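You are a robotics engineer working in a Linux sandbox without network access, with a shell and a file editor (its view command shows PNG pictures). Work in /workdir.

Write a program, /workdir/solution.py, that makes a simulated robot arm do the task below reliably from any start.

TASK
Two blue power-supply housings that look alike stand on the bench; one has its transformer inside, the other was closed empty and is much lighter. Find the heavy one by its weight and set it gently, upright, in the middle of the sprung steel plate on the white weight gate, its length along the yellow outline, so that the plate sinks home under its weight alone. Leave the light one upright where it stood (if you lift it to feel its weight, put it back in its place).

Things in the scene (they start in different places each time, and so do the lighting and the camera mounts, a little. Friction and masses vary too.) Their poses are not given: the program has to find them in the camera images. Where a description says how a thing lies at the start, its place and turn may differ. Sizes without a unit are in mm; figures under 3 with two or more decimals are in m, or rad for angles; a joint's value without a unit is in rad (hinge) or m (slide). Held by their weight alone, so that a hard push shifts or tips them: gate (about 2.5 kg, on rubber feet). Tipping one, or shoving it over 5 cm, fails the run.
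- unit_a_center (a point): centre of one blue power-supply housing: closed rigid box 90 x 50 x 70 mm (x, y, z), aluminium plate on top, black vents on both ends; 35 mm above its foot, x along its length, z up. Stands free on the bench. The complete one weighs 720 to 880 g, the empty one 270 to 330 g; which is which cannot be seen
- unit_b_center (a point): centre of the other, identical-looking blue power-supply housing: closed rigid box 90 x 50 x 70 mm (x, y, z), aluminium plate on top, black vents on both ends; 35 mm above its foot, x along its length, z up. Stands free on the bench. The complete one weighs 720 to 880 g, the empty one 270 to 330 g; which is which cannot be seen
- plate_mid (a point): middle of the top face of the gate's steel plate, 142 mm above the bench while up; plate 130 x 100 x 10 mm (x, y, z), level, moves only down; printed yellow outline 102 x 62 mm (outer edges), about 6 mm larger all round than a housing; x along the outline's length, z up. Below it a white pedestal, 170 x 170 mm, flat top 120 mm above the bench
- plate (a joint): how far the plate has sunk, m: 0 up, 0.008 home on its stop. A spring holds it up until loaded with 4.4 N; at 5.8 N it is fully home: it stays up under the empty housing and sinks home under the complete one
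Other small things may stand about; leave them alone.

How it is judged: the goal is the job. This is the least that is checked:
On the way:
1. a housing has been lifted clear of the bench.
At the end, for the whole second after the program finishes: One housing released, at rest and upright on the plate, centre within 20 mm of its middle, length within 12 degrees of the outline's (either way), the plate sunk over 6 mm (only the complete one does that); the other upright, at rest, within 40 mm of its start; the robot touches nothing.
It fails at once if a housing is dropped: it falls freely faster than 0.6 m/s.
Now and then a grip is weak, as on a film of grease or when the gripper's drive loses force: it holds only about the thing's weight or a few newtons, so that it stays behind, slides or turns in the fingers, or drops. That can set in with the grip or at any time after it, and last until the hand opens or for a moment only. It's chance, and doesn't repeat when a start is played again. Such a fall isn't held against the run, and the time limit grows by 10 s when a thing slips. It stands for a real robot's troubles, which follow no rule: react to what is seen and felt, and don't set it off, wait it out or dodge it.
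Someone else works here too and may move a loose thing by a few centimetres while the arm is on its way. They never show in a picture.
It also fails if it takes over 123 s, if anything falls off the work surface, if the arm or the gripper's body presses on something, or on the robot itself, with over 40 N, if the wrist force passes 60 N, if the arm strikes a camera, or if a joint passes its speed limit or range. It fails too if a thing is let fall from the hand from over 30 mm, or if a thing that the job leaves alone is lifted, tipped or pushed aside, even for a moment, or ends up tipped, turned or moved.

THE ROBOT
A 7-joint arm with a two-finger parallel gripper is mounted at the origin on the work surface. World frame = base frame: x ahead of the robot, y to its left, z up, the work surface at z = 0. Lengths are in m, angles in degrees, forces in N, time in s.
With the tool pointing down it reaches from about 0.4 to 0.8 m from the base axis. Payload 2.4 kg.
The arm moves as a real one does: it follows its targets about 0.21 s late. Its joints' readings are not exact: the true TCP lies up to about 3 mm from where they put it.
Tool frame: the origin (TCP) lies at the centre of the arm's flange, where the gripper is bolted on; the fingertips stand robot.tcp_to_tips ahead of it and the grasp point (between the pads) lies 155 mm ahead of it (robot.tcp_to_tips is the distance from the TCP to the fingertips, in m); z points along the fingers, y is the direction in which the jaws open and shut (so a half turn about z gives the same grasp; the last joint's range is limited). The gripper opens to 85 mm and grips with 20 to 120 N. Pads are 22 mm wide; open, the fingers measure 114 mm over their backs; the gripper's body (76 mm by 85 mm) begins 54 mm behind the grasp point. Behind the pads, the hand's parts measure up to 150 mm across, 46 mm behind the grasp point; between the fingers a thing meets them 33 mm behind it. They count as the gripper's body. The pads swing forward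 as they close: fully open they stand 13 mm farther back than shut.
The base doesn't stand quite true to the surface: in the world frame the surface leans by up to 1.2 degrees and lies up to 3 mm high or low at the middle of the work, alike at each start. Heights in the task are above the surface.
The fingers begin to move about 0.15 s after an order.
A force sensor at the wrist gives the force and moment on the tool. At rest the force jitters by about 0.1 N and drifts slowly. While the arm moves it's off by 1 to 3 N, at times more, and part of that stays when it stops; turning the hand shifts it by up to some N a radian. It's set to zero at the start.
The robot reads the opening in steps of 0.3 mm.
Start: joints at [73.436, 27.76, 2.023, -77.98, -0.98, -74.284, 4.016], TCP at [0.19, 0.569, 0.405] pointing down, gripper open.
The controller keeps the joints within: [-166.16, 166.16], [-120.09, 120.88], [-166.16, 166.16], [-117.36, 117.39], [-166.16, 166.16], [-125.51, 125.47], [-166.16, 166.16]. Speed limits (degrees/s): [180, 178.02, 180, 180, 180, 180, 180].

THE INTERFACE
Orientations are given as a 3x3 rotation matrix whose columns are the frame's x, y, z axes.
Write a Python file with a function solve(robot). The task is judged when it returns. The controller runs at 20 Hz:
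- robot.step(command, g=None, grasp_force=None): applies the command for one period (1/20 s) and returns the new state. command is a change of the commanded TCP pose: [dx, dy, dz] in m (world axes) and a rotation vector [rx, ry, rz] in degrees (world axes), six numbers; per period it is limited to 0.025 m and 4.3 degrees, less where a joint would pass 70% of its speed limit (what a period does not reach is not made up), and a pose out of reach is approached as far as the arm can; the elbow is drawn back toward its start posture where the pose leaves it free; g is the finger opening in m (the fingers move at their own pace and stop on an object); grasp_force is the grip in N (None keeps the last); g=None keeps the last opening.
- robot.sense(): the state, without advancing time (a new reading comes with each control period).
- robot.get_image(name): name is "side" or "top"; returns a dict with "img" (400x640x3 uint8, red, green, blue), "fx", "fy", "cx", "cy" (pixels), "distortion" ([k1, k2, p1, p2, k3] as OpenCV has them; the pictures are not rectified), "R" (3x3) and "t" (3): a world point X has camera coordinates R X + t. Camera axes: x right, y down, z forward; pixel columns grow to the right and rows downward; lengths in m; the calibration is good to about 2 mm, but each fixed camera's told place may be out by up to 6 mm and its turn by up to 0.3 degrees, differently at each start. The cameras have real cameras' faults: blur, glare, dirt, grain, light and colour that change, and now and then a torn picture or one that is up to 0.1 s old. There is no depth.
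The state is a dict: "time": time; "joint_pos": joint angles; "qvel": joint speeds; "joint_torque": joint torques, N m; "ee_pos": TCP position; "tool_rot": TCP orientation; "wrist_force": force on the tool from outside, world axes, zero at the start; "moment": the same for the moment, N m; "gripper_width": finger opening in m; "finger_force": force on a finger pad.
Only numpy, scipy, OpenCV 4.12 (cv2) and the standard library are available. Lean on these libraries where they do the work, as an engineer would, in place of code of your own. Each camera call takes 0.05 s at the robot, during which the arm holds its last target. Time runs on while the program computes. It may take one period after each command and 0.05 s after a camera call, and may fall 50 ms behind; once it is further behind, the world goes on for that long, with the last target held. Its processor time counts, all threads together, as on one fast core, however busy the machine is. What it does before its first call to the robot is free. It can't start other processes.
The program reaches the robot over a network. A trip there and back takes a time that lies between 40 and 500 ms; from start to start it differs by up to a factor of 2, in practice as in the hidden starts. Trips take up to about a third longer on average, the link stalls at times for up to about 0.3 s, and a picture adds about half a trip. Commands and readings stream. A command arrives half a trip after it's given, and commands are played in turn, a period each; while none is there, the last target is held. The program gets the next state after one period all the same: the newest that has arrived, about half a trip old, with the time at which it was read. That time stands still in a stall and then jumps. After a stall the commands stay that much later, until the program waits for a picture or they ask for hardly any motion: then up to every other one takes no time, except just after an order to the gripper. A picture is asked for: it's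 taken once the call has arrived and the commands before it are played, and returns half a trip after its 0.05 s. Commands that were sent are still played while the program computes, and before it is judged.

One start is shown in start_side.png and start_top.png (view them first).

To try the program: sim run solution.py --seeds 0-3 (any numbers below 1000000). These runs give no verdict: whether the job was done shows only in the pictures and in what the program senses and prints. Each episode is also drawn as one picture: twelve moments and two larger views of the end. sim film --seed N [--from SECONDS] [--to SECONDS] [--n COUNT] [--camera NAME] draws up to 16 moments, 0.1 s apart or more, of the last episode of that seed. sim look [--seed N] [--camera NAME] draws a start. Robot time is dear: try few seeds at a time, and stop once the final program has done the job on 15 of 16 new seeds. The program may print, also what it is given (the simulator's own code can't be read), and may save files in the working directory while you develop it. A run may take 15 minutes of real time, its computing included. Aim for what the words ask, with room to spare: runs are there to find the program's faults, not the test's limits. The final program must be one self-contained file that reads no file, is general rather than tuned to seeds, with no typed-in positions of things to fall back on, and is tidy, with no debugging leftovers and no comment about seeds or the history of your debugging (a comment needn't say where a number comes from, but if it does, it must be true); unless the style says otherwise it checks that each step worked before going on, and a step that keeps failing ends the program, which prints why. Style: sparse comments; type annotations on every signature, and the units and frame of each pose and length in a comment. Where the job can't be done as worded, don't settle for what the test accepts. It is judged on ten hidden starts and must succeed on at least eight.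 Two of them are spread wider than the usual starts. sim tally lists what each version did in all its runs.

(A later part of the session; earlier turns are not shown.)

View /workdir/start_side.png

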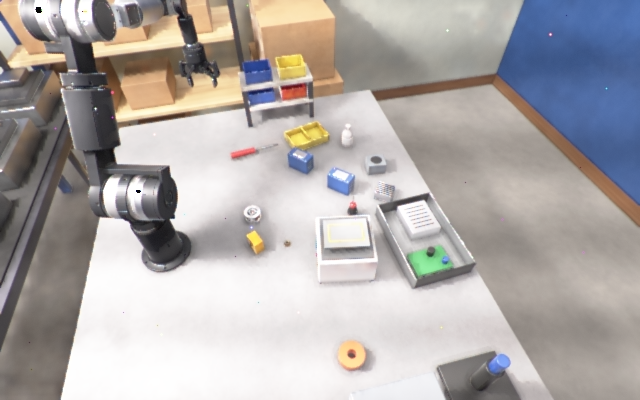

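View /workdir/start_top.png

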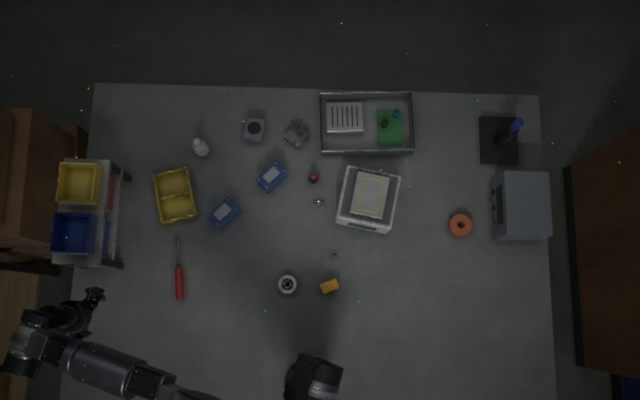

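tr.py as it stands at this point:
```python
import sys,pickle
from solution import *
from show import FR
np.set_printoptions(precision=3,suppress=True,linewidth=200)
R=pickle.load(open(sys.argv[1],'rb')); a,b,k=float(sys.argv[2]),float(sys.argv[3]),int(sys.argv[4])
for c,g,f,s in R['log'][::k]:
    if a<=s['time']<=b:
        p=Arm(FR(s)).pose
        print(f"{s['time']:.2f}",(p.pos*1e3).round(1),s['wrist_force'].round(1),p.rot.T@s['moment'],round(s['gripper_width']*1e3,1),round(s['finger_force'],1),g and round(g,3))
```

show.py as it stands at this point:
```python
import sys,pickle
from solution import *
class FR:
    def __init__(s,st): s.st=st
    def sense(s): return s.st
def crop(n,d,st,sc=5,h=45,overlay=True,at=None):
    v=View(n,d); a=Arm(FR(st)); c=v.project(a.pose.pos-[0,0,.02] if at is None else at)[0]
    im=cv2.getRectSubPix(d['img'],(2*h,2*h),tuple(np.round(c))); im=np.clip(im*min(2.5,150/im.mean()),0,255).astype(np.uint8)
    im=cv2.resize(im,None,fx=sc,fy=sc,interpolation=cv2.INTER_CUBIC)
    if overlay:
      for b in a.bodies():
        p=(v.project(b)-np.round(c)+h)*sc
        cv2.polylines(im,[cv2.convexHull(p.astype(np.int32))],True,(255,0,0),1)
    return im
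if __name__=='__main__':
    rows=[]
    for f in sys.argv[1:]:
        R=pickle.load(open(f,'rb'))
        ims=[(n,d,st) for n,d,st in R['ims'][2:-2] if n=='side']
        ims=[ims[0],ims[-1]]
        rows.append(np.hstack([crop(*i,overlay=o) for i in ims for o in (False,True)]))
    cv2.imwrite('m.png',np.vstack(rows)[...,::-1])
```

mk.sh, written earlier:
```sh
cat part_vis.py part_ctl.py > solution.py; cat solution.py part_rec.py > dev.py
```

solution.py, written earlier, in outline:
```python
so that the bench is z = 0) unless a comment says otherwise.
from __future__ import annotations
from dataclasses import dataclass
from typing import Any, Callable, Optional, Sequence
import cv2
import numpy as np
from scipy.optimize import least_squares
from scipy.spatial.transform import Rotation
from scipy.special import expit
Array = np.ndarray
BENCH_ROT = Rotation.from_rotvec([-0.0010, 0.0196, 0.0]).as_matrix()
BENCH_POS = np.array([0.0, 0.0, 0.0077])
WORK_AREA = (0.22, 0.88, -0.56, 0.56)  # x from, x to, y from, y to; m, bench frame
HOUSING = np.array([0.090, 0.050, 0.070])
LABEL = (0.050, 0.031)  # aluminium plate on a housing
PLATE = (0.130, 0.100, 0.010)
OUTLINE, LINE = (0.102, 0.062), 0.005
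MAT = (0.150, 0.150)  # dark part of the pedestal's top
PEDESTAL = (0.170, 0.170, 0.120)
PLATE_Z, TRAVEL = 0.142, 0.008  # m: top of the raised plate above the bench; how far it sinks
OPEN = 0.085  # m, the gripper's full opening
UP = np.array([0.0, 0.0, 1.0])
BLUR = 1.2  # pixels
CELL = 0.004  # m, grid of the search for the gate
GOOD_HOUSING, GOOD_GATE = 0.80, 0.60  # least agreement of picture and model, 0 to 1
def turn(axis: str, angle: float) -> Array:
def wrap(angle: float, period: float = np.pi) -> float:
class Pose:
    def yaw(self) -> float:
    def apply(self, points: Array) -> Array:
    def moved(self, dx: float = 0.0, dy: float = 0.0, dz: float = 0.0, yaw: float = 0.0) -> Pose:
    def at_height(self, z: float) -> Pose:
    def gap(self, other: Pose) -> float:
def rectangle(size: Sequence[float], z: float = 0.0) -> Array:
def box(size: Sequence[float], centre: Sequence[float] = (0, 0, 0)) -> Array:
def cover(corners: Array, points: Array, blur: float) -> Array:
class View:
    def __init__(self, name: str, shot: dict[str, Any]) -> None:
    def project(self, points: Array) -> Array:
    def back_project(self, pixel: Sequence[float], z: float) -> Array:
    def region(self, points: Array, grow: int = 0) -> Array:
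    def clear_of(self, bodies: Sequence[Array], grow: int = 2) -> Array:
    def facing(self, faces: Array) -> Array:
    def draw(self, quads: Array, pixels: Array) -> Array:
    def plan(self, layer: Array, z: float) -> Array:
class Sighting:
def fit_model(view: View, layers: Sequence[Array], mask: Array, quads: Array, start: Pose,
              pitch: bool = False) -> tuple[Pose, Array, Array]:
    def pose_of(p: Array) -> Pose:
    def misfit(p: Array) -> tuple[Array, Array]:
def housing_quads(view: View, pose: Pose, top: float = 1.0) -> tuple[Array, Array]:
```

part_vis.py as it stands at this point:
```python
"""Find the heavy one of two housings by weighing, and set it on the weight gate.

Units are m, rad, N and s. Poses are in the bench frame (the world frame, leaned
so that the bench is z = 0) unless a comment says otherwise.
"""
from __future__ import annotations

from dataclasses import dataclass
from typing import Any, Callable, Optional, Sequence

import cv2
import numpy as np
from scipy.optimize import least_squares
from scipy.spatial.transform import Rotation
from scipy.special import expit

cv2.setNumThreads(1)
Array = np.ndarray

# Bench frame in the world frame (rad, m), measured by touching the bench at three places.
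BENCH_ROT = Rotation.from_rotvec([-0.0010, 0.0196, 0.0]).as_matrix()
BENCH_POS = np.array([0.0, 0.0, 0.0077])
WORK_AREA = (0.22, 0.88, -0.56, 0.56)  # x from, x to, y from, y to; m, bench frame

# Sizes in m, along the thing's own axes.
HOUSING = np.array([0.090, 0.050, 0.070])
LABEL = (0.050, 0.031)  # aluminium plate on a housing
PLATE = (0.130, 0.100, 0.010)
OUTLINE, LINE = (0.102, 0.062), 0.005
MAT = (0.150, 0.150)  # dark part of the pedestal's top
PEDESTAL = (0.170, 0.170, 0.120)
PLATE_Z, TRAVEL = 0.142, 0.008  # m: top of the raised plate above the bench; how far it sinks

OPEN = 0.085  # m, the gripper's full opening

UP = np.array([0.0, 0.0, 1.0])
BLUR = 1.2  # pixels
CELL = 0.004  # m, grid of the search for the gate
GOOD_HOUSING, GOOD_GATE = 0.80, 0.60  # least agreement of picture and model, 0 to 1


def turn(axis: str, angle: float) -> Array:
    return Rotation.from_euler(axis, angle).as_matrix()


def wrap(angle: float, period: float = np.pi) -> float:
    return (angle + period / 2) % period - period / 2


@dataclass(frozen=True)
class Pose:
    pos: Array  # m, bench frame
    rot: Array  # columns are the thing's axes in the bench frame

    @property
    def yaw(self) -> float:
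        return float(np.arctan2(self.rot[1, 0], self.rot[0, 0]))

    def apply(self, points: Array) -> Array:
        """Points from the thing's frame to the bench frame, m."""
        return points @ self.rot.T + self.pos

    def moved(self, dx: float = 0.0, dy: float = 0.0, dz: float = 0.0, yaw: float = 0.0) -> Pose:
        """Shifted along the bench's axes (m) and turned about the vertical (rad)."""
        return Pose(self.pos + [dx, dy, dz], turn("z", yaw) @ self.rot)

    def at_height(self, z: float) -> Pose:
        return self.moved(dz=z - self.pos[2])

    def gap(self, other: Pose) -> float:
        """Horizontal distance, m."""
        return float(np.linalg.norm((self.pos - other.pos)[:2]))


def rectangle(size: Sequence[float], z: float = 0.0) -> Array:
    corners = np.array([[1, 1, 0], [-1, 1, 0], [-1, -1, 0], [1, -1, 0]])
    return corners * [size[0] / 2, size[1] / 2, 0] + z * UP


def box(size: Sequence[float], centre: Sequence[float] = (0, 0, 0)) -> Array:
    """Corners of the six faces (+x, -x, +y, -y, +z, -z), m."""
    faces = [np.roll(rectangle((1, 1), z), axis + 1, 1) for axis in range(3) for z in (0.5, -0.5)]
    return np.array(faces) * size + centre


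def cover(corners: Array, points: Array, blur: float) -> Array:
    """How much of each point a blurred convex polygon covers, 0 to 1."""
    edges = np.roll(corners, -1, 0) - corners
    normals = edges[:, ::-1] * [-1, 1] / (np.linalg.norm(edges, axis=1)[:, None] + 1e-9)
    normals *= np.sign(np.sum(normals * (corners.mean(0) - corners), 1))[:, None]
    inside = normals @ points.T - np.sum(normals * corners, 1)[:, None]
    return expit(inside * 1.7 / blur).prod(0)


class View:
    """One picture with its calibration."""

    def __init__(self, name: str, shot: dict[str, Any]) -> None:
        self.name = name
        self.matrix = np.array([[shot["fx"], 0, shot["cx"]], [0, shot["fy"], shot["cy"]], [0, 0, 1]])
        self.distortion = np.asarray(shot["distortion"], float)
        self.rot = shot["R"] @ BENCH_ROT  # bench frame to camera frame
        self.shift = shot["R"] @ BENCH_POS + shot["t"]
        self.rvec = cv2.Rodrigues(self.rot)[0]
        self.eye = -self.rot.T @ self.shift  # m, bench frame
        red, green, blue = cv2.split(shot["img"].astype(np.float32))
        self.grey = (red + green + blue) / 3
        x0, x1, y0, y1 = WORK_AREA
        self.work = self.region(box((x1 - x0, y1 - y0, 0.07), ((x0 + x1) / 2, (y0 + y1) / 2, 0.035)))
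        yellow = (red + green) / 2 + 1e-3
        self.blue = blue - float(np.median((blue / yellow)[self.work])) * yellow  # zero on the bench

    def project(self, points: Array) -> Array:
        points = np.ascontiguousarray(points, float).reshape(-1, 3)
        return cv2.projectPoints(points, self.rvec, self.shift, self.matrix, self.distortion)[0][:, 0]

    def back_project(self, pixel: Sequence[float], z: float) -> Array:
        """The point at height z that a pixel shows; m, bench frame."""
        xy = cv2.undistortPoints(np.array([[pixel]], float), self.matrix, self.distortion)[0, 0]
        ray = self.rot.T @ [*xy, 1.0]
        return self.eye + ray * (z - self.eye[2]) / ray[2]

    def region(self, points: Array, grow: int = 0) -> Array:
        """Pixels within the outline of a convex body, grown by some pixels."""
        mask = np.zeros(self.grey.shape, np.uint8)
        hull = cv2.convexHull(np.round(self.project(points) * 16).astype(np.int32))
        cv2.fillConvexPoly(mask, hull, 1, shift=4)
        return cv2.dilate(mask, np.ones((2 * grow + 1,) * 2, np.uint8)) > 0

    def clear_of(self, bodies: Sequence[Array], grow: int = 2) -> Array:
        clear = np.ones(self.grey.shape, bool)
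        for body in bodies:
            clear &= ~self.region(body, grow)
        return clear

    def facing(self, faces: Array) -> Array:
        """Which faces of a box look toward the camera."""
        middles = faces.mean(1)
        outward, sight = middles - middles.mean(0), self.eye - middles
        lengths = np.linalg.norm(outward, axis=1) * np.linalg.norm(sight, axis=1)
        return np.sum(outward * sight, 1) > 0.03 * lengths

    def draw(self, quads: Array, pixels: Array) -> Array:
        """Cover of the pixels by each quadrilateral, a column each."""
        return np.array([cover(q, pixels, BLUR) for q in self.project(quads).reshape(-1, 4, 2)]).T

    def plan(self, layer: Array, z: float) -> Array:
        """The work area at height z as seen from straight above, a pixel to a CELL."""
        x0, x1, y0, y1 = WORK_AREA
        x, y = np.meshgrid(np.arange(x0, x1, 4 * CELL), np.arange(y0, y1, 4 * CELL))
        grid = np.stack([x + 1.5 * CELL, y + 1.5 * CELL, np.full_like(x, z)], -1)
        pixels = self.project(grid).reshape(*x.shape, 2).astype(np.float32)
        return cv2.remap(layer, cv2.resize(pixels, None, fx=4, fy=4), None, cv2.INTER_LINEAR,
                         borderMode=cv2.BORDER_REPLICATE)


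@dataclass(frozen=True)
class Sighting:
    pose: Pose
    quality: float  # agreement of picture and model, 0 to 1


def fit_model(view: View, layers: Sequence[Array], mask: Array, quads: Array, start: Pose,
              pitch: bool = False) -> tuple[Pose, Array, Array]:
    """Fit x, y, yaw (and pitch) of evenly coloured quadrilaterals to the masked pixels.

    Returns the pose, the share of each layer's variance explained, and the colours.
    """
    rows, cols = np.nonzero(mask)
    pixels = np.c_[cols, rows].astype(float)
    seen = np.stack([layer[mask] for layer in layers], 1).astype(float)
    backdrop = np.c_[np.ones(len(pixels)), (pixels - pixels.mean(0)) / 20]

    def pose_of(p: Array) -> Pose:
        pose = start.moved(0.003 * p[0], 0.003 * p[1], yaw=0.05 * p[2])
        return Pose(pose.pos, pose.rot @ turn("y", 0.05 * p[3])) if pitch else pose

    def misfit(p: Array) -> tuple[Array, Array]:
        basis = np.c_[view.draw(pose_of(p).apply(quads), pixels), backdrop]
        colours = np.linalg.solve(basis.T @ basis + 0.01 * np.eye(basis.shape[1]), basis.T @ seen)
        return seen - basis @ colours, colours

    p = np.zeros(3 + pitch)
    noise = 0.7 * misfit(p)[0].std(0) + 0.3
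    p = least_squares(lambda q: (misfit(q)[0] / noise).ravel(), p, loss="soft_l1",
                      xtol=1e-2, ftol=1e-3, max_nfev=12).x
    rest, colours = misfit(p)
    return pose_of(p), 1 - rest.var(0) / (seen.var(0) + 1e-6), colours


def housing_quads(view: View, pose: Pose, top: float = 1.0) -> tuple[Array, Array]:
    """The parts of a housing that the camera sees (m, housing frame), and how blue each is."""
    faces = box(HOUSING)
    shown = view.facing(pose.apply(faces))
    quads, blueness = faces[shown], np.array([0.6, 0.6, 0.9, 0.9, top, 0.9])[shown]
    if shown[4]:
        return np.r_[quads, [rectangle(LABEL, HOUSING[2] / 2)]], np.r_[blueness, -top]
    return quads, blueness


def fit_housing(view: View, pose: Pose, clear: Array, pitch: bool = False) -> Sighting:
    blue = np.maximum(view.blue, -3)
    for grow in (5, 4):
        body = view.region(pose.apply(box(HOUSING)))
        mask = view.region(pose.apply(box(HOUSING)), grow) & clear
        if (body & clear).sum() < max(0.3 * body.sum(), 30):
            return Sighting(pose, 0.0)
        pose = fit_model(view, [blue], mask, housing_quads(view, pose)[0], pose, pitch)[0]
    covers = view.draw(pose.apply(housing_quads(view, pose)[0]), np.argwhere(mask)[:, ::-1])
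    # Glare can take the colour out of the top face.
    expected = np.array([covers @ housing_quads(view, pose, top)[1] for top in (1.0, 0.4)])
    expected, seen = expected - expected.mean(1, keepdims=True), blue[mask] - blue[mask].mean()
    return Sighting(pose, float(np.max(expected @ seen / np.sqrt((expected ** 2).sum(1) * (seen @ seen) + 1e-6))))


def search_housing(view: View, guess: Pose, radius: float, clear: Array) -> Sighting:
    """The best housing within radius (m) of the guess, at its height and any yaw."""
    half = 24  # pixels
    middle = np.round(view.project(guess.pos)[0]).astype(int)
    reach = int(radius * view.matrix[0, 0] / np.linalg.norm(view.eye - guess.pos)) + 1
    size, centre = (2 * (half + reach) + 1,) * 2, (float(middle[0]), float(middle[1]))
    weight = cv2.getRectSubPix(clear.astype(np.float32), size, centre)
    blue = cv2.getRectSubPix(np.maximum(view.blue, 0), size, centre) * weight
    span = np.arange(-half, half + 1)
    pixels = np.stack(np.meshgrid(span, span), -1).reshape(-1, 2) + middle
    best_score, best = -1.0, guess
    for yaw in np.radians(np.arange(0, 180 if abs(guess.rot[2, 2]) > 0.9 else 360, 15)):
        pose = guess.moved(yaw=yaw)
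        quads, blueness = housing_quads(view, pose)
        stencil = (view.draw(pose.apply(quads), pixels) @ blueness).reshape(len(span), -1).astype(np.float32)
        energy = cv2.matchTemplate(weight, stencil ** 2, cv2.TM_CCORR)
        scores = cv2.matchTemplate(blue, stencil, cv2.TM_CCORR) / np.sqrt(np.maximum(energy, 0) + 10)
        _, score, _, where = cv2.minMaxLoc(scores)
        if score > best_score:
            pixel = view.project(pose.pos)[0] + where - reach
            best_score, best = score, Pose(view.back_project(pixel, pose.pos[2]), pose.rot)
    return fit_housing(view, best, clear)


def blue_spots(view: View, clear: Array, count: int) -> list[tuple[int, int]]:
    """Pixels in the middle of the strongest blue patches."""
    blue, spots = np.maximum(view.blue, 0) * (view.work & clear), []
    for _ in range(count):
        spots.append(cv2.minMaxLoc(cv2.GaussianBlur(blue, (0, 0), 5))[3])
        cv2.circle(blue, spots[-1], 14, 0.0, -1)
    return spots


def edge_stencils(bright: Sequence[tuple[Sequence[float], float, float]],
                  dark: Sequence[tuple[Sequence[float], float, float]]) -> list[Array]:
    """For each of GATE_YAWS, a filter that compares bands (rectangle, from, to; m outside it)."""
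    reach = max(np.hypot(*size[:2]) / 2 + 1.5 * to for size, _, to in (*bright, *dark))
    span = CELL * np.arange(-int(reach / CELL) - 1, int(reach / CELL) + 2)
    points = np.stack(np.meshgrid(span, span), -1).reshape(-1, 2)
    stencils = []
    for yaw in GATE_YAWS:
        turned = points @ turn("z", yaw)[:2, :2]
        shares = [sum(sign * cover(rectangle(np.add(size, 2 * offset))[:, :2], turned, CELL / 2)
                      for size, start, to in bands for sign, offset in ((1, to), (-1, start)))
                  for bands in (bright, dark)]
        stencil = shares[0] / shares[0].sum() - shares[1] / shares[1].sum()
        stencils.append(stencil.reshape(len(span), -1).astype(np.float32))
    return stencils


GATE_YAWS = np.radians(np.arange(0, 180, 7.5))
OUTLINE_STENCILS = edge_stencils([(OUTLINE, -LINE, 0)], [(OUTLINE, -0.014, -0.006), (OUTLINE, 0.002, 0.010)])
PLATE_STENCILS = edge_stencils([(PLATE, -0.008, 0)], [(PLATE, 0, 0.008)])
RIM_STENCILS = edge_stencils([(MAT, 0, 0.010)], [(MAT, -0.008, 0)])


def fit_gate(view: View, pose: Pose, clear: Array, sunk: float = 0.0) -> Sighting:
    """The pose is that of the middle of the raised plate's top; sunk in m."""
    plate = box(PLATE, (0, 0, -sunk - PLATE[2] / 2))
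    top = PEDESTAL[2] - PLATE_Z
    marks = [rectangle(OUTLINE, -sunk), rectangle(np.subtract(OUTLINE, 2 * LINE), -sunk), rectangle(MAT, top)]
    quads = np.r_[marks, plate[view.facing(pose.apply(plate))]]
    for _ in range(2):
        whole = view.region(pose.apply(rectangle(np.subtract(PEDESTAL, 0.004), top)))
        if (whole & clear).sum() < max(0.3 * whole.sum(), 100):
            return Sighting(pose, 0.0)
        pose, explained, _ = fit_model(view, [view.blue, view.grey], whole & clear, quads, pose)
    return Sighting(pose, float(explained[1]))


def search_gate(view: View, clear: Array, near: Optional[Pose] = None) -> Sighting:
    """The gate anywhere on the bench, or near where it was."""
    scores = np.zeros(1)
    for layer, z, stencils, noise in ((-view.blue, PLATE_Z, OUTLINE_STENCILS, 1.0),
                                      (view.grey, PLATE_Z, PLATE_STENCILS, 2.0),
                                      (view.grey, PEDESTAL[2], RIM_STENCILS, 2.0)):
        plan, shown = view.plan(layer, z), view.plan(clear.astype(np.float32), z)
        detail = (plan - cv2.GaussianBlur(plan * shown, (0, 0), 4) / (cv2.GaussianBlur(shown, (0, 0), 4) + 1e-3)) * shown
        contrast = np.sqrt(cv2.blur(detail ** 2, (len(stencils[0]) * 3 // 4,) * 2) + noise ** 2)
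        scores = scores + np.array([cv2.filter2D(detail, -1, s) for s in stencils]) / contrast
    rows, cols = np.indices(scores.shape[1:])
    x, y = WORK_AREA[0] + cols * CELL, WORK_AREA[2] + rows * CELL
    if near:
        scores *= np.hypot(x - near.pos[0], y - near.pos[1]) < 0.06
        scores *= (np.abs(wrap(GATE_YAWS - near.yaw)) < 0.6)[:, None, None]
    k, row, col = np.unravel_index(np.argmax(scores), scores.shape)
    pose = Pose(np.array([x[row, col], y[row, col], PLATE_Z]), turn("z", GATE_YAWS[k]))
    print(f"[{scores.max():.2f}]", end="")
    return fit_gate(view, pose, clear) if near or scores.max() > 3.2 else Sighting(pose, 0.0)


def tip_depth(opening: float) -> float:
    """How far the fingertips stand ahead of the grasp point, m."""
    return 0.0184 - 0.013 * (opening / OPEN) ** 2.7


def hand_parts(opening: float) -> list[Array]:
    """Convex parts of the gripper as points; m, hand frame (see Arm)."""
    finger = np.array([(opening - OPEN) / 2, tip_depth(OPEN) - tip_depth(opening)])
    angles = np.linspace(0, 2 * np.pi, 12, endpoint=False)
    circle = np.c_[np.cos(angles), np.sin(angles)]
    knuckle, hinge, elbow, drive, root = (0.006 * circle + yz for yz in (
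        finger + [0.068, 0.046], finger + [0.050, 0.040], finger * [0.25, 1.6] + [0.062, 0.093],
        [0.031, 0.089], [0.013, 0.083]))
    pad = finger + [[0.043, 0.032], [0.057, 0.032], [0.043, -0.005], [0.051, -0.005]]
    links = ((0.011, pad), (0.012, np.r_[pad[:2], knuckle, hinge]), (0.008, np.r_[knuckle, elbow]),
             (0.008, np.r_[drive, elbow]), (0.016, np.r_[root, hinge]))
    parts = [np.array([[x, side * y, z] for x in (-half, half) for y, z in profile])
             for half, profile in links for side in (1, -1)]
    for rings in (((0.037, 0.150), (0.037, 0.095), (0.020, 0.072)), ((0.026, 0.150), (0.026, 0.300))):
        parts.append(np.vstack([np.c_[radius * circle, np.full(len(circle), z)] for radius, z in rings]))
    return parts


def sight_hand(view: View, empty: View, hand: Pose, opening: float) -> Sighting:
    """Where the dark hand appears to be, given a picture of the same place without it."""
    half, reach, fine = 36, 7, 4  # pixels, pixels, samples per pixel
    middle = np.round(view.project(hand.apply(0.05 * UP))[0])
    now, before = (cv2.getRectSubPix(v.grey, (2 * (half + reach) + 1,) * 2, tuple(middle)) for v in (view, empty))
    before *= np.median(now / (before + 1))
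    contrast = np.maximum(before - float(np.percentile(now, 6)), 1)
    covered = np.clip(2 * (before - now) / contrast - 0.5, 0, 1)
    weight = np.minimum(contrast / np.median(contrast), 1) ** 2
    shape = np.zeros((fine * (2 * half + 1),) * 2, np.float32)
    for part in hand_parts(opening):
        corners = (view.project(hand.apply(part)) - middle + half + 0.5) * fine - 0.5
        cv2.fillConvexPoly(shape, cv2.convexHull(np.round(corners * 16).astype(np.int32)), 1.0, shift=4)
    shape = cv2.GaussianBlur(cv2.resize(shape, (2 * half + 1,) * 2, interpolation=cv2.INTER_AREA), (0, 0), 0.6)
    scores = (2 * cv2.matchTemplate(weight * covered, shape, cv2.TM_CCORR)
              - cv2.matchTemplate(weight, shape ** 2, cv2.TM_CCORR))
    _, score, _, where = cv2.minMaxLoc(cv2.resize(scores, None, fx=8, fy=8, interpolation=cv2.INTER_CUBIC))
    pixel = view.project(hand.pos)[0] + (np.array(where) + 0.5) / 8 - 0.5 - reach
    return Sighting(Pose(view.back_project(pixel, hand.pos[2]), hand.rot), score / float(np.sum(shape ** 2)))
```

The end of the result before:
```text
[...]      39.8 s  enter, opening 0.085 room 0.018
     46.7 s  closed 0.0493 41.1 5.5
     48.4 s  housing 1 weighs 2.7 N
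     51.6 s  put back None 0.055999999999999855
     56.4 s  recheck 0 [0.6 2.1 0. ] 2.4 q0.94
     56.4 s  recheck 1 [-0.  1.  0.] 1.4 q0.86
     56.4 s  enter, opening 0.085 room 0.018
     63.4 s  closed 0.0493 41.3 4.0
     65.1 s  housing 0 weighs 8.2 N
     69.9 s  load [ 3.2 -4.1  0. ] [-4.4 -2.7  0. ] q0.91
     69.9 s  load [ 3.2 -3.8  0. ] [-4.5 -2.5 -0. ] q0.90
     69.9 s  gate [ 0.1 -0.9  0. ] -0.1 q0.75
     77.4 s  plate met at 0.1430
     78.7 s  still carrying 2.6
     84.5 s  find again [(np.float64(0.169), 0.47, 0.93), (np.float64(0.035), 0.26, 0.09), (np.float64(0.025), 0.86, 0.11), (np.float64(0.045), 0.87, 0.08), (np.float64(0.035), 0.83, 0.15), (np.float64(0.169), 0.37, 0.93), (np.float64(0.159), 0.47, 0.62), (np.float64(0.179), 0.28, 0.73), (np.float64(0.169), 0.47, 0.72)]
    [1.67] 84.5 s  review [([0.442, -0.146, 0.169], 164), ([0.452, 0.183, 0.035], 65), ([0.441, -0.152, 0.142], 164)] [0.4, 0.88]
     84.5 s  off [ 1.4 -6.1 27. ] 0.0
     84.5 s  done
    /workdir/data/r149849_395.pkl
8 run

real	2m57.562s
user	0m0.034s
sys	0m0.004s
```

```bash
cd /workdir; python3 tr.py data/r149278_757.pkl 16.5 20.5 2; echo;  python3 tr.py data/r149849_395.pkl 31.6 36 2; echo; python3 tr.py data/r148810_852.pkl 17.4 21.5 3
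cat > t6.py <<'E'
import sys,pickle
from solution import *
from show import FR
T=[];U=[];V=[]
for f in sys.argv[1:]:
    R=pickle.load(open(f,'rb')); v0=View(*R['ims'][1][:2]); n,d,st=R['ims'][2]; v=View(n,d); a=Arm(FR(st))
    s=sight_hand(v,v0,a.pose,a.width); c=np.round(v.project(a.pose.apply(.05*UP))[0])
    im=cv2.getRectSubPix(d['img'],(71,71),tuple(c)); im=np.clip((im/255.)**.7*255,0,255).astype(np.uint8); im=cv2.resize(im,None,fx=6,fy=6,interpolation=cv2.INTER_CUBIC)
    sil=np.zeros(im.shape[:2],np.uint8)
    for b in hand_parts(a.width):
        cv2.fillConvexPoly(sil,cv2.convexHull(((v.project(s.pose.apply(b))-c+35.5)*6-.5).round().astype(np.int32)),1)
    cv2.drawContours(im,cv2.findContours(sil,cv2.RETR_LIST,cv2.CHAIN_APPROX_NONE)[0],-1,(255,0,0),1)
    T.append(im)
    g=[Arm(FR(s)).pose.pos for c,g,ff,s in R['log'] if s['gripper_width']<.052][-1]
    r=[]
    for n,d,st in R['ims'][-2:]:
        v=View(n,d); c=np.round(v.project(g-[0,0,.04])[0]); im=cv2.getRectSubPix(d['img'],(53,53),tuple(c)); im=np.clip(im*min(2,170/im.mean()),0,255).astype(np.uint8)
        r.append(cv2.resize(im,(213,213),interpolation=cv2.INTER_CUBIC))
    U.append(np.hstack(r))
cv2.imwrite('m.png',np.vstack([np.hstack(T[:4]),np.hstack(T[4:]),np.hstack(U[:4]),np.hstack(U[4:])])[...,::-1])
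E
B="data/r148603_848.pkl data/r148832_849.pkl data/r148810_852.pkl data/r148547_855.pkl data/r149199_651.pkl data/r149278_757.pkl data/r149317_391.pkl data/r149849_395.pkl"; echo $B > b2.txt; python3 t6.py $B
```

View /workdir/m.png

```text
16.58 [589.6 -22.8  55.8] [-2.9 -1.9 -0.3] [ 0.021 -0.036  0.077] 66.5 0.0 None
16.68 [589.6 -22.8  55.8] [-3.1 -1.9 -0.2] [ 0.029 -0.033  0.067] 60.6 0.0 None
16.78 [589.7 -22.9  55.9] [-3.2 -2.   0.4] [-0.116 -0.027  0.064] 54.6 0.5 None
16.88 [589.9 -23.1  56.4] [-2.8 -2.3  5.7] [-0.068 -0.017  0.056] 50.0 39.6 None
16.98 [589.9 -23.   56.4] [-3.2 -2.5  1.8] [-0.175  0.017  0.076] 49.7 41.4 None
17.08 [589.9 -22.9  56.4] [-3.1 -2.9  2.1] [-0.092 -0.022  0.061] 49.3 51.3 None
17.18 [589.9 -22.8  56.3] [-2.6 -2.5  1.3] [ 0.01  -0.095  0.043] 49.7 23.4 None
17.28 [589.9 -22.8  56.3] [-2.6 -2.6  0. ] [-0.02  -0.109  0.061] 49.7 23.0 None
17.38 [589.8 -22.8  56.3] [-2.6 -2.5 -0.3] [-0.004 -0.127  0.056] 49.7 23.0 None
17.48 [589.8 -22.7  56.3] [-2.5 -2.4 -0.3] [ 0.01  -0.123  0.055] 49.7 23.0 None
17.58 [589.8 -22.7  56.3] [-2.5 -2.3 -0.6] [ 0.021 -0.118  0.053] 49.7 23.0 None
17.68 [589.8 -22.6  56.3] [-2.9 -2.2 -2.4] [ 0.013 -0.034  0.069] 49.7 22.7 None
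17.78 [589.5 -22.6  57.1] [-2.8 -2.1 -2. ] [ 0.054 -0.046  0.064] 49.7 22.1 None
17.88 [589.  -22.6  58.6] [-2.6 -1.8 -2.6] [ 0.055 -0.057  0.061] 49.7 21.0 None
17.98 [588.7 -22.7  60.9] [-2.9 -1.5 -2. ] [0.062 0.001 0.067] 49.7 19.3 None
18.08 [589.2 -22.8  63.4] [-3.2 -2.3 -1.9] [0.029 0.006 0.076] 49.7 17.7 None
18.18 [589.6 -22.8  65.1] [-3.2 -1.7 -2.2] [ 0.022 -0.012  0.052] 49.7 22.7 None
18.28 [589.6 -22.8  65.8] [-3.  -1.9 -2.3] [ 0.009 -0.026  0.072] 49.7 23.0 None
18.38 [589.6 -22.8  66. ] [-3.2 -1.9 -2.3] [ 0.022 -0.008  0.069] 49.7 23.0 None
18.48 [589.7 -22.8  66.1] [-3.1 -2.  -2.6] [ 0.021 -0.014  0.075] 49.7 23.0 None
18.58 [589.7 -22.8  66.2] [-3.1 -1.9 -2.5] [ 0.027 -0.015  0.069] 49.7 23.0 None
18.68 [589.7 -22.8  66.3] [-3.1 -2.  -2.7] [ 0.023 -0.015  0.064] 49.7 23.0 None
18.78 [589.8 -22.8  66.3] [-3.  -2.  -2.6] [ 0.019 -0.021  0.069] 49.7 23.0 None
18.88 [589.8 -22.8  66.3] [-3.1 -1.8 -2.6] [ 0.02  -0.016  0.069] 49.7 23.0 None
18.98 [589.8 -22.8  66.4] [-3.1 -1.9 -2.6] [ 0.015 -0.018  0.064] 49.7 23.0 None
19.08 [589.9 -22.8  66.4] [-3.2 -1.9 -2.4] [ 0.019 -0.013  0.06 ] 49.7 23.0 None
19.18 [589.9 -22.8  66.4] [-3.2 -2.  -2.2] [0.032 0.001 0.07 ] 49.7 23.0 None
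19.28 [589.9 -22.8  66.4] [-3.2 -1.9 -1.8] [0.044 0.013 0.066] 49.7 23.0 None
19.38 [589.9 -22.8  66.4] [-3.2 -1.9 -1.6] [0.047 0.042 0.077] 49.7 23.0 None
19.48 [590.2 -22.8  66.4] [-3.2 -2.1 -1.2] [0.043 0.046 0.07 ] 49.7 23.0 None
19.58 [590.5 -22.8  66.4] [-3.6 -2.2  0.1] [0.052 0.095 0.08 ] 49.7 23.2 None
19.68 [590.7 -22.9  66.2] [-3.8 -1.9  2.4] [0.023 0.117 0.071] 49.7 23.6 0.085
19.78 [590.9 -22.9  65.5] [-2.8 -1.9  2.9] [ 0.035 -0.028  0.079] 49.7 24.2 None
19.88 [590.7 -22.9  64.6] [-2.5 -2.3  2.5] [ 0.059 -0.13   0.077] 49.7 25.0 None
19.98 [590.4 -22.8  63.9] [-2.4 -1.9  2.6] [ 0.081 -0.156  0.076] 49.7 25.6 None
20.08 [590.3 -22.8  63.7] [-1.9 -2.   1.5] [ 0.105 -0.239  0.068] 49.7 25.6 None
20.18 [589.3 -22.7  64. ] [-2.8 -1.7 -0.3] [ 0.02  -0.02   0.065] 56.6 0.0 None
20.28 [589.1 -22.7  64.8] [-2.7 -1.8 -0.3] [ 0.021 -0.041  0.063] 70.8 0.0 None
20.38 [589.1 -22.7  65.5] [-3.1 -1.7  0. ] [ 0.024 -0.026  0.073] 83.7 0.0 None
20.48 [589.2 -22.8  65.9] [-2.9 -2.1 -0.3] [ 0.024 -0.024  0.071] 85.1 0.0 None

31.61 [592.5 237.3  56.2] [1.3 0.1 0.4] [-0.007 -0.004 -0.009] 79.4 0.0 None
31.71 [592.5 237.3  56.2] [1.3 0.2 0.3] [-0.011 -0.001 -0.013] 73.2 0.0 None
31.81 [592.5 237.3  56.2] [1.4 0.2 0.2] [-0.013 -0.008 -0.015] 67.2 0.0 None
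31.91 [592.4 237.3  56.1] [1.4 0.1 0.3] [-0.011 -0.006 -0.018] 61.2 0.0 None
32.01 [592.4 237.3  56.1] [1.5 0.2 0.3] [-0.003 -0.013 -0.014] 55.3 0.0 None
32.11 [592.7 237.4  56.4] [ 0.1 -0.5  2.5] [ 0.387  0.037 -0.005] 49.7 27.8 None
32.21 [592.7 237.4  56.4] [-0.1 -0.5  4.4] [ 0.414 -0.015 -0.011] 49.3 41.6 None
32.31 [592.7 237.4  56.4] [ 1.2 -0.   2.4] [ 0.172 -0.039 -0.012] 49.3 41.4 None
32.41 [592.7 237.4  56.4] [1.8 0.1 1.2] [ 0.017  0.006 -0.031] 49.7 31.6 None
32.51 [592.7 237.4  56.4] [2.  0.3 1.6] [-0.011  0.003 -0.044] 49.7 26.6 None
32.61 [592.7 237.4  56.3] [2.3 0.4 1.1] [-0.097 -0.006 -0.044] 49.7 26.5 None
32.71 [592.7 237.4  56.4] [2.4 0.4 0.7] [-0.13   0.002 -0.032] 49.7 26.5 None
32.81 [592.7 237.4  56.3] [1.1 0.  2.2] [ 0.214 -0.012 -0.028] 49.7 26.5 None
32.91 [592.7 237.4  56.3] [ 1.1 -0.   1.9] [ 0.214 -0.007 -0.033] 49.7 26.5 None
33.01 [592.7 237.4  56.3] [ 1.  -0.2  0.9] [ 0.224  0.012 -0.033] 49.7 26.4 None
33.11 [592.6 237.4  56.4] [ 1.8  0.1 -1.8] [-0.092  0.011 -0.019] 49.7 25.9 None
33.21 [592.3 237.3  57.3] [ 1.7  0.9 -2.2] [-0.12  -0.002 -0.013] 49.7 25.1 None
33.31 [592.3 237.3  59.8] [ 1.5  0.3 -2.2] [-0.014  0.008 -0.014] 49.7 22.9 None
33.41 [592.3 237.3  62.7] [ 0.8  0.2 -1.9] [ 0.161  0.007 -0.026] 49.7 20.8 None
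33.51 [592.3 237.4  64.6] [ 0.3 -0.2 -2.2] [ 0.247  0.014 -0.011] 49.7 25.2 None
33.61 [592.4 237.4  65.5] [ 0.2 -0.2 -2.3] [ 0.247 -0.04  -0.008] 49.7 26.5 None
33.71 [592.5 237.3  65.9] [ 0.1 -0.1 -2.4] [ 0.249 -0.029 -0.004] 49.3 26.5 None
33.81 [592.6 237.3  66.1] [-0.  -0.2 -2.5] [ 0.255 -0.025 -0.   ] 49.3 26.5 None
33.91 [592.6 237.3  66.2] [ 0.2 -0.2 -2.3] [ 0.255 -0.033 -0.013] 49.3 26.5 None
34.01 [592.7 237.3  66.3] [ 0.2 -0.4 -2.3] [ 0.253 -0.025  0.005] 49.3 26.5 None
34.11 [592.7 237.3  66.3] [ 0.1 -0.3 -2.2] [ 0.261 -0.026 -0.002] 49.3 26.5 None
34.21 [592.7 237.3  66.3] [ 0.1 -0.4 -2.2] [ 0.248 -0.007  0.008] 49.3 26.5 None
34.31 [592.7 237.3  66.3] [ 0.1 -0.3 -2.3] [ 0.266 -0.007  0.005] 49.3 26.5 None
34.41 [592.7 237.3  66.4] [ 0.2 -0.1 -2.1] [ 0.239 -0.024  0.013] 49.3 26.5 None
34.51 [592.7 237.3  66.4] [ 0.2 -0.1 -2.1] [ 0.234 -0.036  0.007] 49.3 26.5 None
34.61 [592.7 237.3  66.4] [ 0.5 -0.3 -2.2] [ 0.19   0.011 -0.002] 49.3 26.5 None
34.71 [592.7 237.3  66.4] [ 0.6 -0.2 -2.2] [ 0.165  0.007 -0.016] 49.3 26.5 None
34.81 [592.7 237.3  66.4] [ 0.6 -0.2 -2.1] [ 0.158  0.011 -0.026] 49.3 26.5 None
34.91 [592.7 237.4  66.4] [ 0.7 -0.2 -2.2] [ 0.134  0.014 -0.025] 49.3 26.5 None
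35.01 [592.8 237.4  66.4] [ 0.1 -0.5 -1.3] [ 0.321  0.    -0.004] 49.3 26.6 None
35.11 [593.1 237.5  66.4] [-0.1 -0.2  0.9] [ 0.435 -0.02  -0.007] 49.3 26.9 None
35.21 [593.2 237.5  66.2] [-0.8 -0.2  2.9] [ 0.476 -0.007 -0.002] 49.3 27.3 0.085
35.31 [593.4 237.6  65.5] [-0.6 -0.7  3.3] [ 0.474 -0.002  0.002] 49.3 28.0 None
35.41 [593.4 237.6  64.8] [-0.8 -0.7  2.8] [0.474 0.035 0.004] 49.3 28.7 None
35.51 [593.5 237.7  64.2] [-0.7 -0.7  3.2] [ 0.492  0.007 -0.016] 49.3 29.3 None
35.61 [593.5 237.7  63.6] [-0.1 -0.   3.1] [ 0.394  0.004 -0.001] 49.3 29.8 None
35.71 [593.5 237.7  63.2] [1.1 0.3 1.9] [ 0.165  0.017 -0.016] 49.3 30.2 None
35.81 [593.4 237.6  63.2] [ 2.6  0.8 -0.3] [-0.203  0.007 -0.02 ] 49.7 27.2 None
35.91 [592.5 237.3  64. ] [1.  0.2 0.4] [-0.005 -0.002 -0.011] 61.2 0.0 None

17.47 [517.1 135.   66.2] [ 1.7 -4.8 -3.1] [-0.102 -0.122  0.186] 49.3 41.7 None
17.62 [517.2 135.   66.3] [ 1.6 -4.8 -3.3] [-0.101 -0.119  0.174] 49.3 41.7 None
17.77 [517.3 135.   66.4] [ 1.7 -4.6 -3. ] [-0.098 -0.118  0.178] 49.3 41.7 None
17.92 [517.4 135.1  66.5] [ 1.6 -4.8 -3. ] [-0.084 -0.12   0.177] 49.3 41.7 None
18.07 [517.4 135.1  66.5] [ 1.6 -4.8 -3.1] [-0.095 -0.108  0.169] 49.3 41.7 None
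18.22 [517.5 135.1  66.5] [ 1.5 -4.7 -3.2] [-0.095 -0.111  0.186] 49.3 41.7 None
18.37 [517.5 135.1  66.5] [ 1.5 -4.7 -3. ] [-0.108 -0.12   0.184] 49.3 41.7 None
18.52 [517.8 135.2  66.4] [ 1.6 -4.8 -3. ] [-0.087 -0.115  0.175] 49.3 41.7 None
18.67 [517.6 135.1  65.7] [ 1.6 -5.  -3. ] [-0.103 -0.111  0.188] 49.3 41.7 None
18.82 [517.4 135.1  64.6] [ 1.7 -4.9 -2.7] [-0.108 -0.117  0.195] 49.3 41.7 None
18.97 [517.3 135.   63.8] [ 1.5 -4.9 -2.8] [-0.115 -0.114  0.182] 49.3 41.7 None
19.12 [517.2 135.   63.1] [ 1.8 -5.  -2.7] [-0.11  -0.114  0.195] 49.3 41.7 None
19.27 [517.2 135.   62.4] [ 1.7 -4.7 -2.9] [-0.115 -0.111  0.178] 49.3 41.7 None
19.42 [517.2 135.   61.8] [ 2.  -4.9 -2.5] [-0.108 -0.11   0.184] 49.3 41.7 None
19.57 [517.2 135.   61.2] [ 1.9 -4.9 -2.5] [-0.117 -0.125  0.182] 49.3 41.7 None
19.72 [517.2 135.   60.6] [ 1.8 -4.9 -2.4] [-0.128 -0.113  0.188] 49.3 41.7 None
19.87 [517.2 135.   60. ] [ 2.  -4.8 -2.7] [-0.124 -0.106  0.195] 49.3 41.7 None
20.02 [517.2 135.   59.4] [ 1.7 -4.7 -2.3] [-0.117 -0.106  0.175] 49.3 41.7 None
20.17 [517.2 135.   58.8] [ 1.8 -4.7 -2.5] [-0.104 -0.103  0.173] 49.3 41.7 None
20.32 [517.2 135.   58.2] [ 1.5 -4.6 -2.7] [-0.117 -0.105  0.184] 49.3 41.7 None
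20.47 [517.3 135.   58. ] [ 0.6 -4.7  2.6] [-0.157  0.064  0.175] 49.7 22.4 None
20.62 [517.6 134.9  57.5] [ 0.9 -5.4  2.7] [-0.233 -0.054  0.206] 49.7 22.4 None
20.77 [517.6 134.9  56.8] [ 1.9 -5.2  2.6] [-0.166 -0.143  0.193] 49.7 22.4 None
20.92 [517.5 135.   56.6] [ 2.2 -5.1  2.6] [-0.135 -0.219  0.196] 49.7 22.4 None
21.07 [517.5 135.   56.6] [ 2.8 -5.   1.9] [-0.059 -0.27   0.183] 49.7 22.4 None
21.22 [516.7 135.   56.8] [ 1.8 -4.8 -0.2] [-0.111 -0.107  0.192] 68.8 0.0 None
21.37 [516.8 135.   57.5] [ 1.9 -4.9  0.2] [-0.108 -0.116  0.189] 84.7 0.0 None
```

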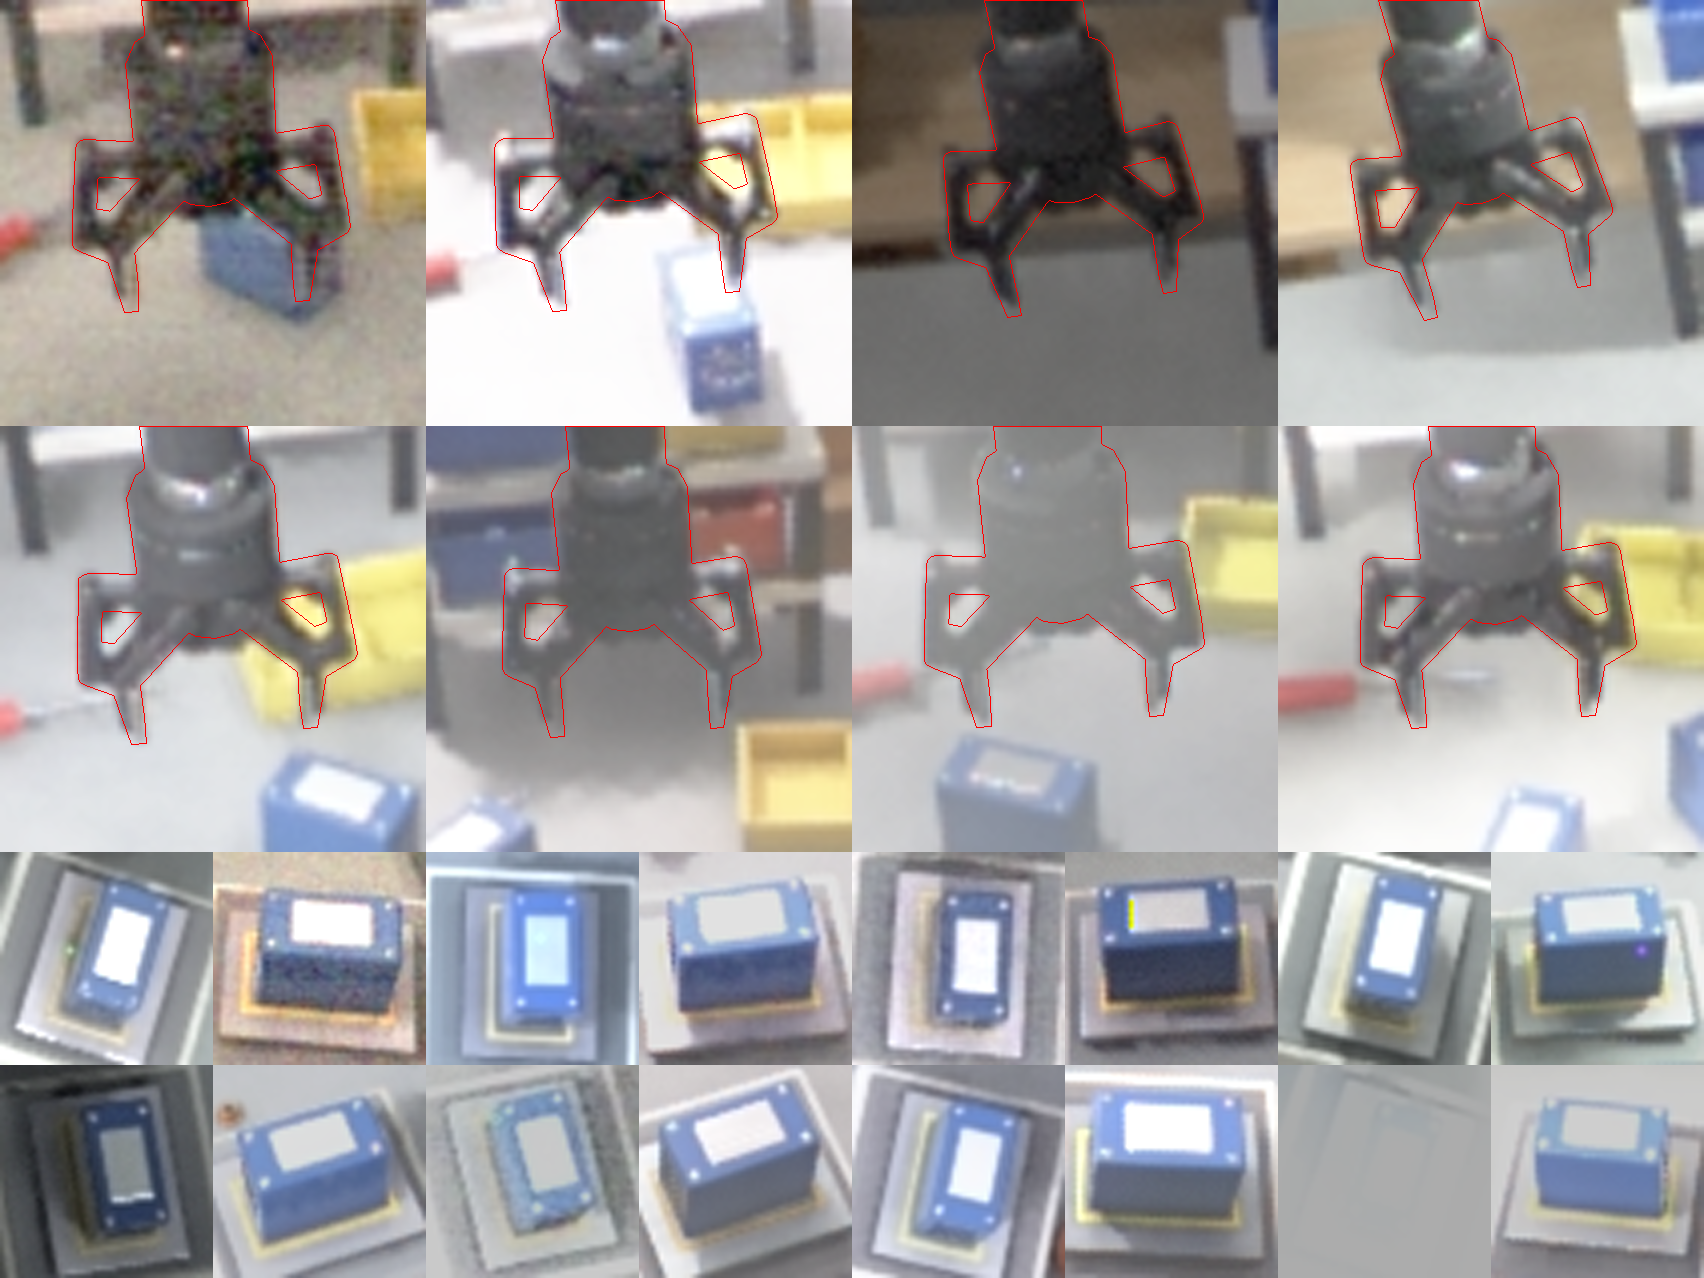

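```bash
cd /workdir; python3 - <<'E'
s=open('part_vis.py').read()
s=s.replace("(0.037, 0.095), (0.020, 0.072))","(0.037, 0.093), (0.022, 0.064))")
s=s.replace("score / float(np.sum(shape ** 2)))","score / float(possible.max()))")
s=s.replace('''    scores = (2 * cv2.matchTemplate(weight * covered, shape, cv2.TM_CCORR)
              - cv2.matchTemplate(weight, shape ** 2, cv2.TM_CCORR))
''','''    possible = cv2.matchTemplate(weight, shape ** 2, cv2.TM_CCORR)
    scores = 2 * cv2.matchTemplate(weight * covered, shape, cv2.TM_CCORR) - possible
''')
s=s.replace("score / float(possible.max()))","score / float(possible.mean()))")
s=s.replace('''              pitch: bool = False) -> tuple[Pose, Array, Array]:
    """Fit x, y, yaw (and pitch) of evenly coloured quadrilaterals to the masked pixels.

    Returns the pose, the share of each layer's variance explained, and the colours.
''','''              axis: Array = UP) -> tuple[Pose, Array]:
    """Fit evenly coloured quadrilaterals to the masked pixels by a level shift and a turn about the axis.

    Returns the pose and the share of each layer's variance that it explains.
''')
a=s.index("    def pose_of(p"); b=s.index("def housing_quads")
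s=s[:a]+'''    def pose_of(p: Array) -> Pose:
        spin = Rotation.from_rotvec(0.05 * p[2] * axis).as_matrix()
        return Pose(start.pos + [0.003 * p[0], 0.003 * p[1], 0], spin @ start.rot)

    def misfit(p: Array) -> Array:
        basis = np.c_[view.draw(pose_of(p).apply(quads), pixels), backdrop]
        colours = np.linalg.solve(basis.T @ basis + 0.01 * np.eye(basis.shape[1]), basis.T @ seen)
        return seen - basis @ colours

    noise = 0.7 * misfit(np.zeros(3)).std(0) + 0.3
    best = least_squares(lambda p: (misfit(p) / noise).ravel(), np.zeros(3), loss="soft_l1",
                         xtol=1e-2, ftol=1e-3, max_nfev=12).x
    return pose_of(best), 1 - misfit(best).var(0) / (seen.var(0) + 1e-6)


'''+s[b:]
s=s.replace("clear: Array, pitch: bool = False)","clear: Array, axis: Array = UP)").replace("[0], pose, pitch)[0]","[0], pose, axis)[0]").replace("pose, explained, _ =","pose, explained =")
s=s.replace("Glare can take the colour out of the top face.","Glare and reflections can take the colour out of the top or of the sides.").replace("for top in (1.0, 0.4)","for top in (0.4, 1.0, 2.5)")
s=s.replace('''    print(f"[{scores.max():.2f}]", end="")\n''',"")
open('part_vis.py','w').write(s)
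E
sh mk.sh
cat > t7.py <<'E'
import sys,pickle,dv,glob
from solution import *
from show import FR
np.set_printoptions(precision=1,suppress=True,linewidth=200)
worst=[]
for i,o in enumerate(dv.load()):
    for c in (0,1):
        G=[cv2.GaussianBlur(o['ims'][c+2*k][1]['img'].astype(np.float32).mean(2),(0,0),1) for k in range(3)]
        for a,b in ((0,1),(1,2)):
            sh=[cv2.phaseCorrelate(G[a][r:r+40],G[b][r:r+40],cv2.createHanningWindow((640,40),cv2.CV_32F))[0][0] for r in range(0,400,40)]
            worst.append((round(np.abs(sh).max(),1),i,c,a))
print(sorted(worst)[-6:])
class RR:
    def __init__(s,R): s.R=R; s.k=0
    def sense(s): return s.R['log'][0][3]
    def get_image(s,n): s.k+=1; return s.R['ims'][s.k-1][1]
for f in open('b2.txt').read().split():
    R=pickle.load(open(f,'rb')); j=Job(RR(R)); j.say=lambda t:None; v0=j.survey()
    n,d,st=R['ims'][2]; a=Arm(FR(st)); s=sight_hand(View(n,d),v0,a.pose,a.width); e=(s.pose.pos-a.pose.pos)[:2]-j.bias['side']
    j.bias={k:b+e for k,b in j.bias.items()}; j.gate=j.gate.moved(*-e)
    n,d,st=R['ims'][-3]; j.arm=Arm(FR(st)); v=View(n,d); ex=j.arm.pose.moved(dz=.035-GRASP_Z)
    l=fit_housing(v,j.as_seen(v,ex),j.clear(v,[],False),ex.rot[:,1]); off=ex.rot.T@(j.as_true(v,l.pose).pos-ex.pos)*np.sign(ex.rot[0,0])
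    g=j.sight_gate(v,[j.as_true(v,l.pose)],0)
    fin=[Arm(FR(s)).pose for c,g_,ff,s in R['log'] if s['gripper_width']<.052][-1]
    print(f[-14:],'cal',e*1e3,round(s.quality,2),'load',off[:2]*1e3,np.degrees(np.arcsin(l.pose.rot[2,0])).round(1),round(l.quality,2),'pred off',(l.pose.pos+fin.pos-j.arm.pose.pos-g.pose.pos)[:2]*1e3,'nolat',(ex.pos+fin.pos-j.arm.pose.pos-j.as_true(v,g.pose).pos)[1].round(4)*1e3,end=' ')
    for n,d,st in R['ims'][-2:]:
        j.arm=Arm(FR(st)); v=View(n,d); h=j.sight([v],j.gate.moved(dz=.027),[],.04)[0]
        gs=[fit_gate(v,j.as_seen(v,j.gate),j.clear(v,[j.as_true(v,h.pose)],False),k) for k in (TRAVEL,0)]
        print('|',n,(h.pose.pos-gs[0].pose.pos)[:2]*1e3,round(h.quality,2),[round(g.quality,2) for g in gs],end=' ')
    fz=[s['wrist_force'][2] for c,g,ff,s in R['log'] if s['gripper_width']>.08 and np.abs(s['qvel']).max()<.5]
    print('Fz',np.percentile(fz,[1,99]))
E
OMP_NUM_THREADS=1 python3 t7.py
```

```text
[(np.float64(0.1), 11, 0, 1), (np.float64(0.1), 11, 1, 1), (np.float64(0.2), 2, 0, 1), (np.float64(0.2), 7, 0, 1), (np.float64(0.2), 9, 0, 0), (np.float64(0.3), 9, 0, 1)]
148603_848.pkl cal [-2.8 -2.1] 0.76 load [ 4.5 -2. ] 1.9 0.89 pred off [ 2.6 -1.1] nolat 1.9 | top [ 0.9 -2.9] 0.94 [0.79, 0.8] | side [ 2.2 -1. ] 0.86 [0.75, 0.76] Fz [-0.2  0.3]
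148832_849.pkl cal [0.4 2.1] 0.63 load [-3.7 -6.1] 0.9 0.92 pred off [-0.1 -1.1] nolat 4.5 | top [ 1.6 -0.6] 0.97 [0.88, 0.88] | side [2.  2.8] 0.89 [0.76, 0.73] Fz [-0.3  0.4]
148810_852.pkl cal [ 2.2 -4.7] 0.67 load [-6.8  1.1] -0.6 0.93 pred off [-4.6 -2.5] nolat -4.2 | top [-2.9 -3.6] 0.92 [0.72, 0.69] | side [-4.3 -0.5] 0.9 [0.79, 0.77] Fz [-0.1  0.5]
148547_855.pkl cal [-2.7 -2.5] 0.7 load [3.2 1.2] 0.0 0.88 pred off [ 0.7 -0.9] nolat -1.6 | top [ 0. -2.] 0.95 [0.76, 0.77] | side [0.3 1.3] 0.89 [0.76, 0.72] Fz [-0.3  0.4]
149199_651.pkl cal [ 2.1 -4.7] 0.8 load [-5.  -0.6] 1.9 0.88 pred off [0.5 0.2] nolat 1.6 | top [ 1.6 -1.3] 0.9 [0.65, 0.63] | side [1.7 1. ] 0.92 [0.67, 0.64] Fz [-0.1  0.4]
149278_757.pkl cal [2.4 1.6] 0.82 load [-3.3 -3.5] 1.3 0.96 pred off [ 0.5 -1.1] nolat 2.9 | top [ 1.1 -0.5] 0.92 [0.73, 0.71] | side [0.2 1.3] 0.95 [0.78, 0.76] Fz [-0.3  0.1]
149317_391.pkl cal [1.3 7.6] 0.79 load [-2.7 -8.7] 2.3 0.91 pred off [ 1.2 -2.1] nolat 5.8 | top [ 1.2 -1.5] 0.96 [0.83, 0.83] | side [1.1 0.7] 0.95 [0.84, 0.83] Fz [-0.2  0.4]
149849_395.pkl cal [-2.7  1.8] 0.91 load [ 1.6 -5.5] -0.7 0.93 pred off [-2.1 -0.2] nolat 5.5 | top [39.7 17.2] 0.47 [0.36, 0.3] | side [0.3 6.3] 0.93 [0.88, 0.84] Fz [-0.1  0.7]
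```

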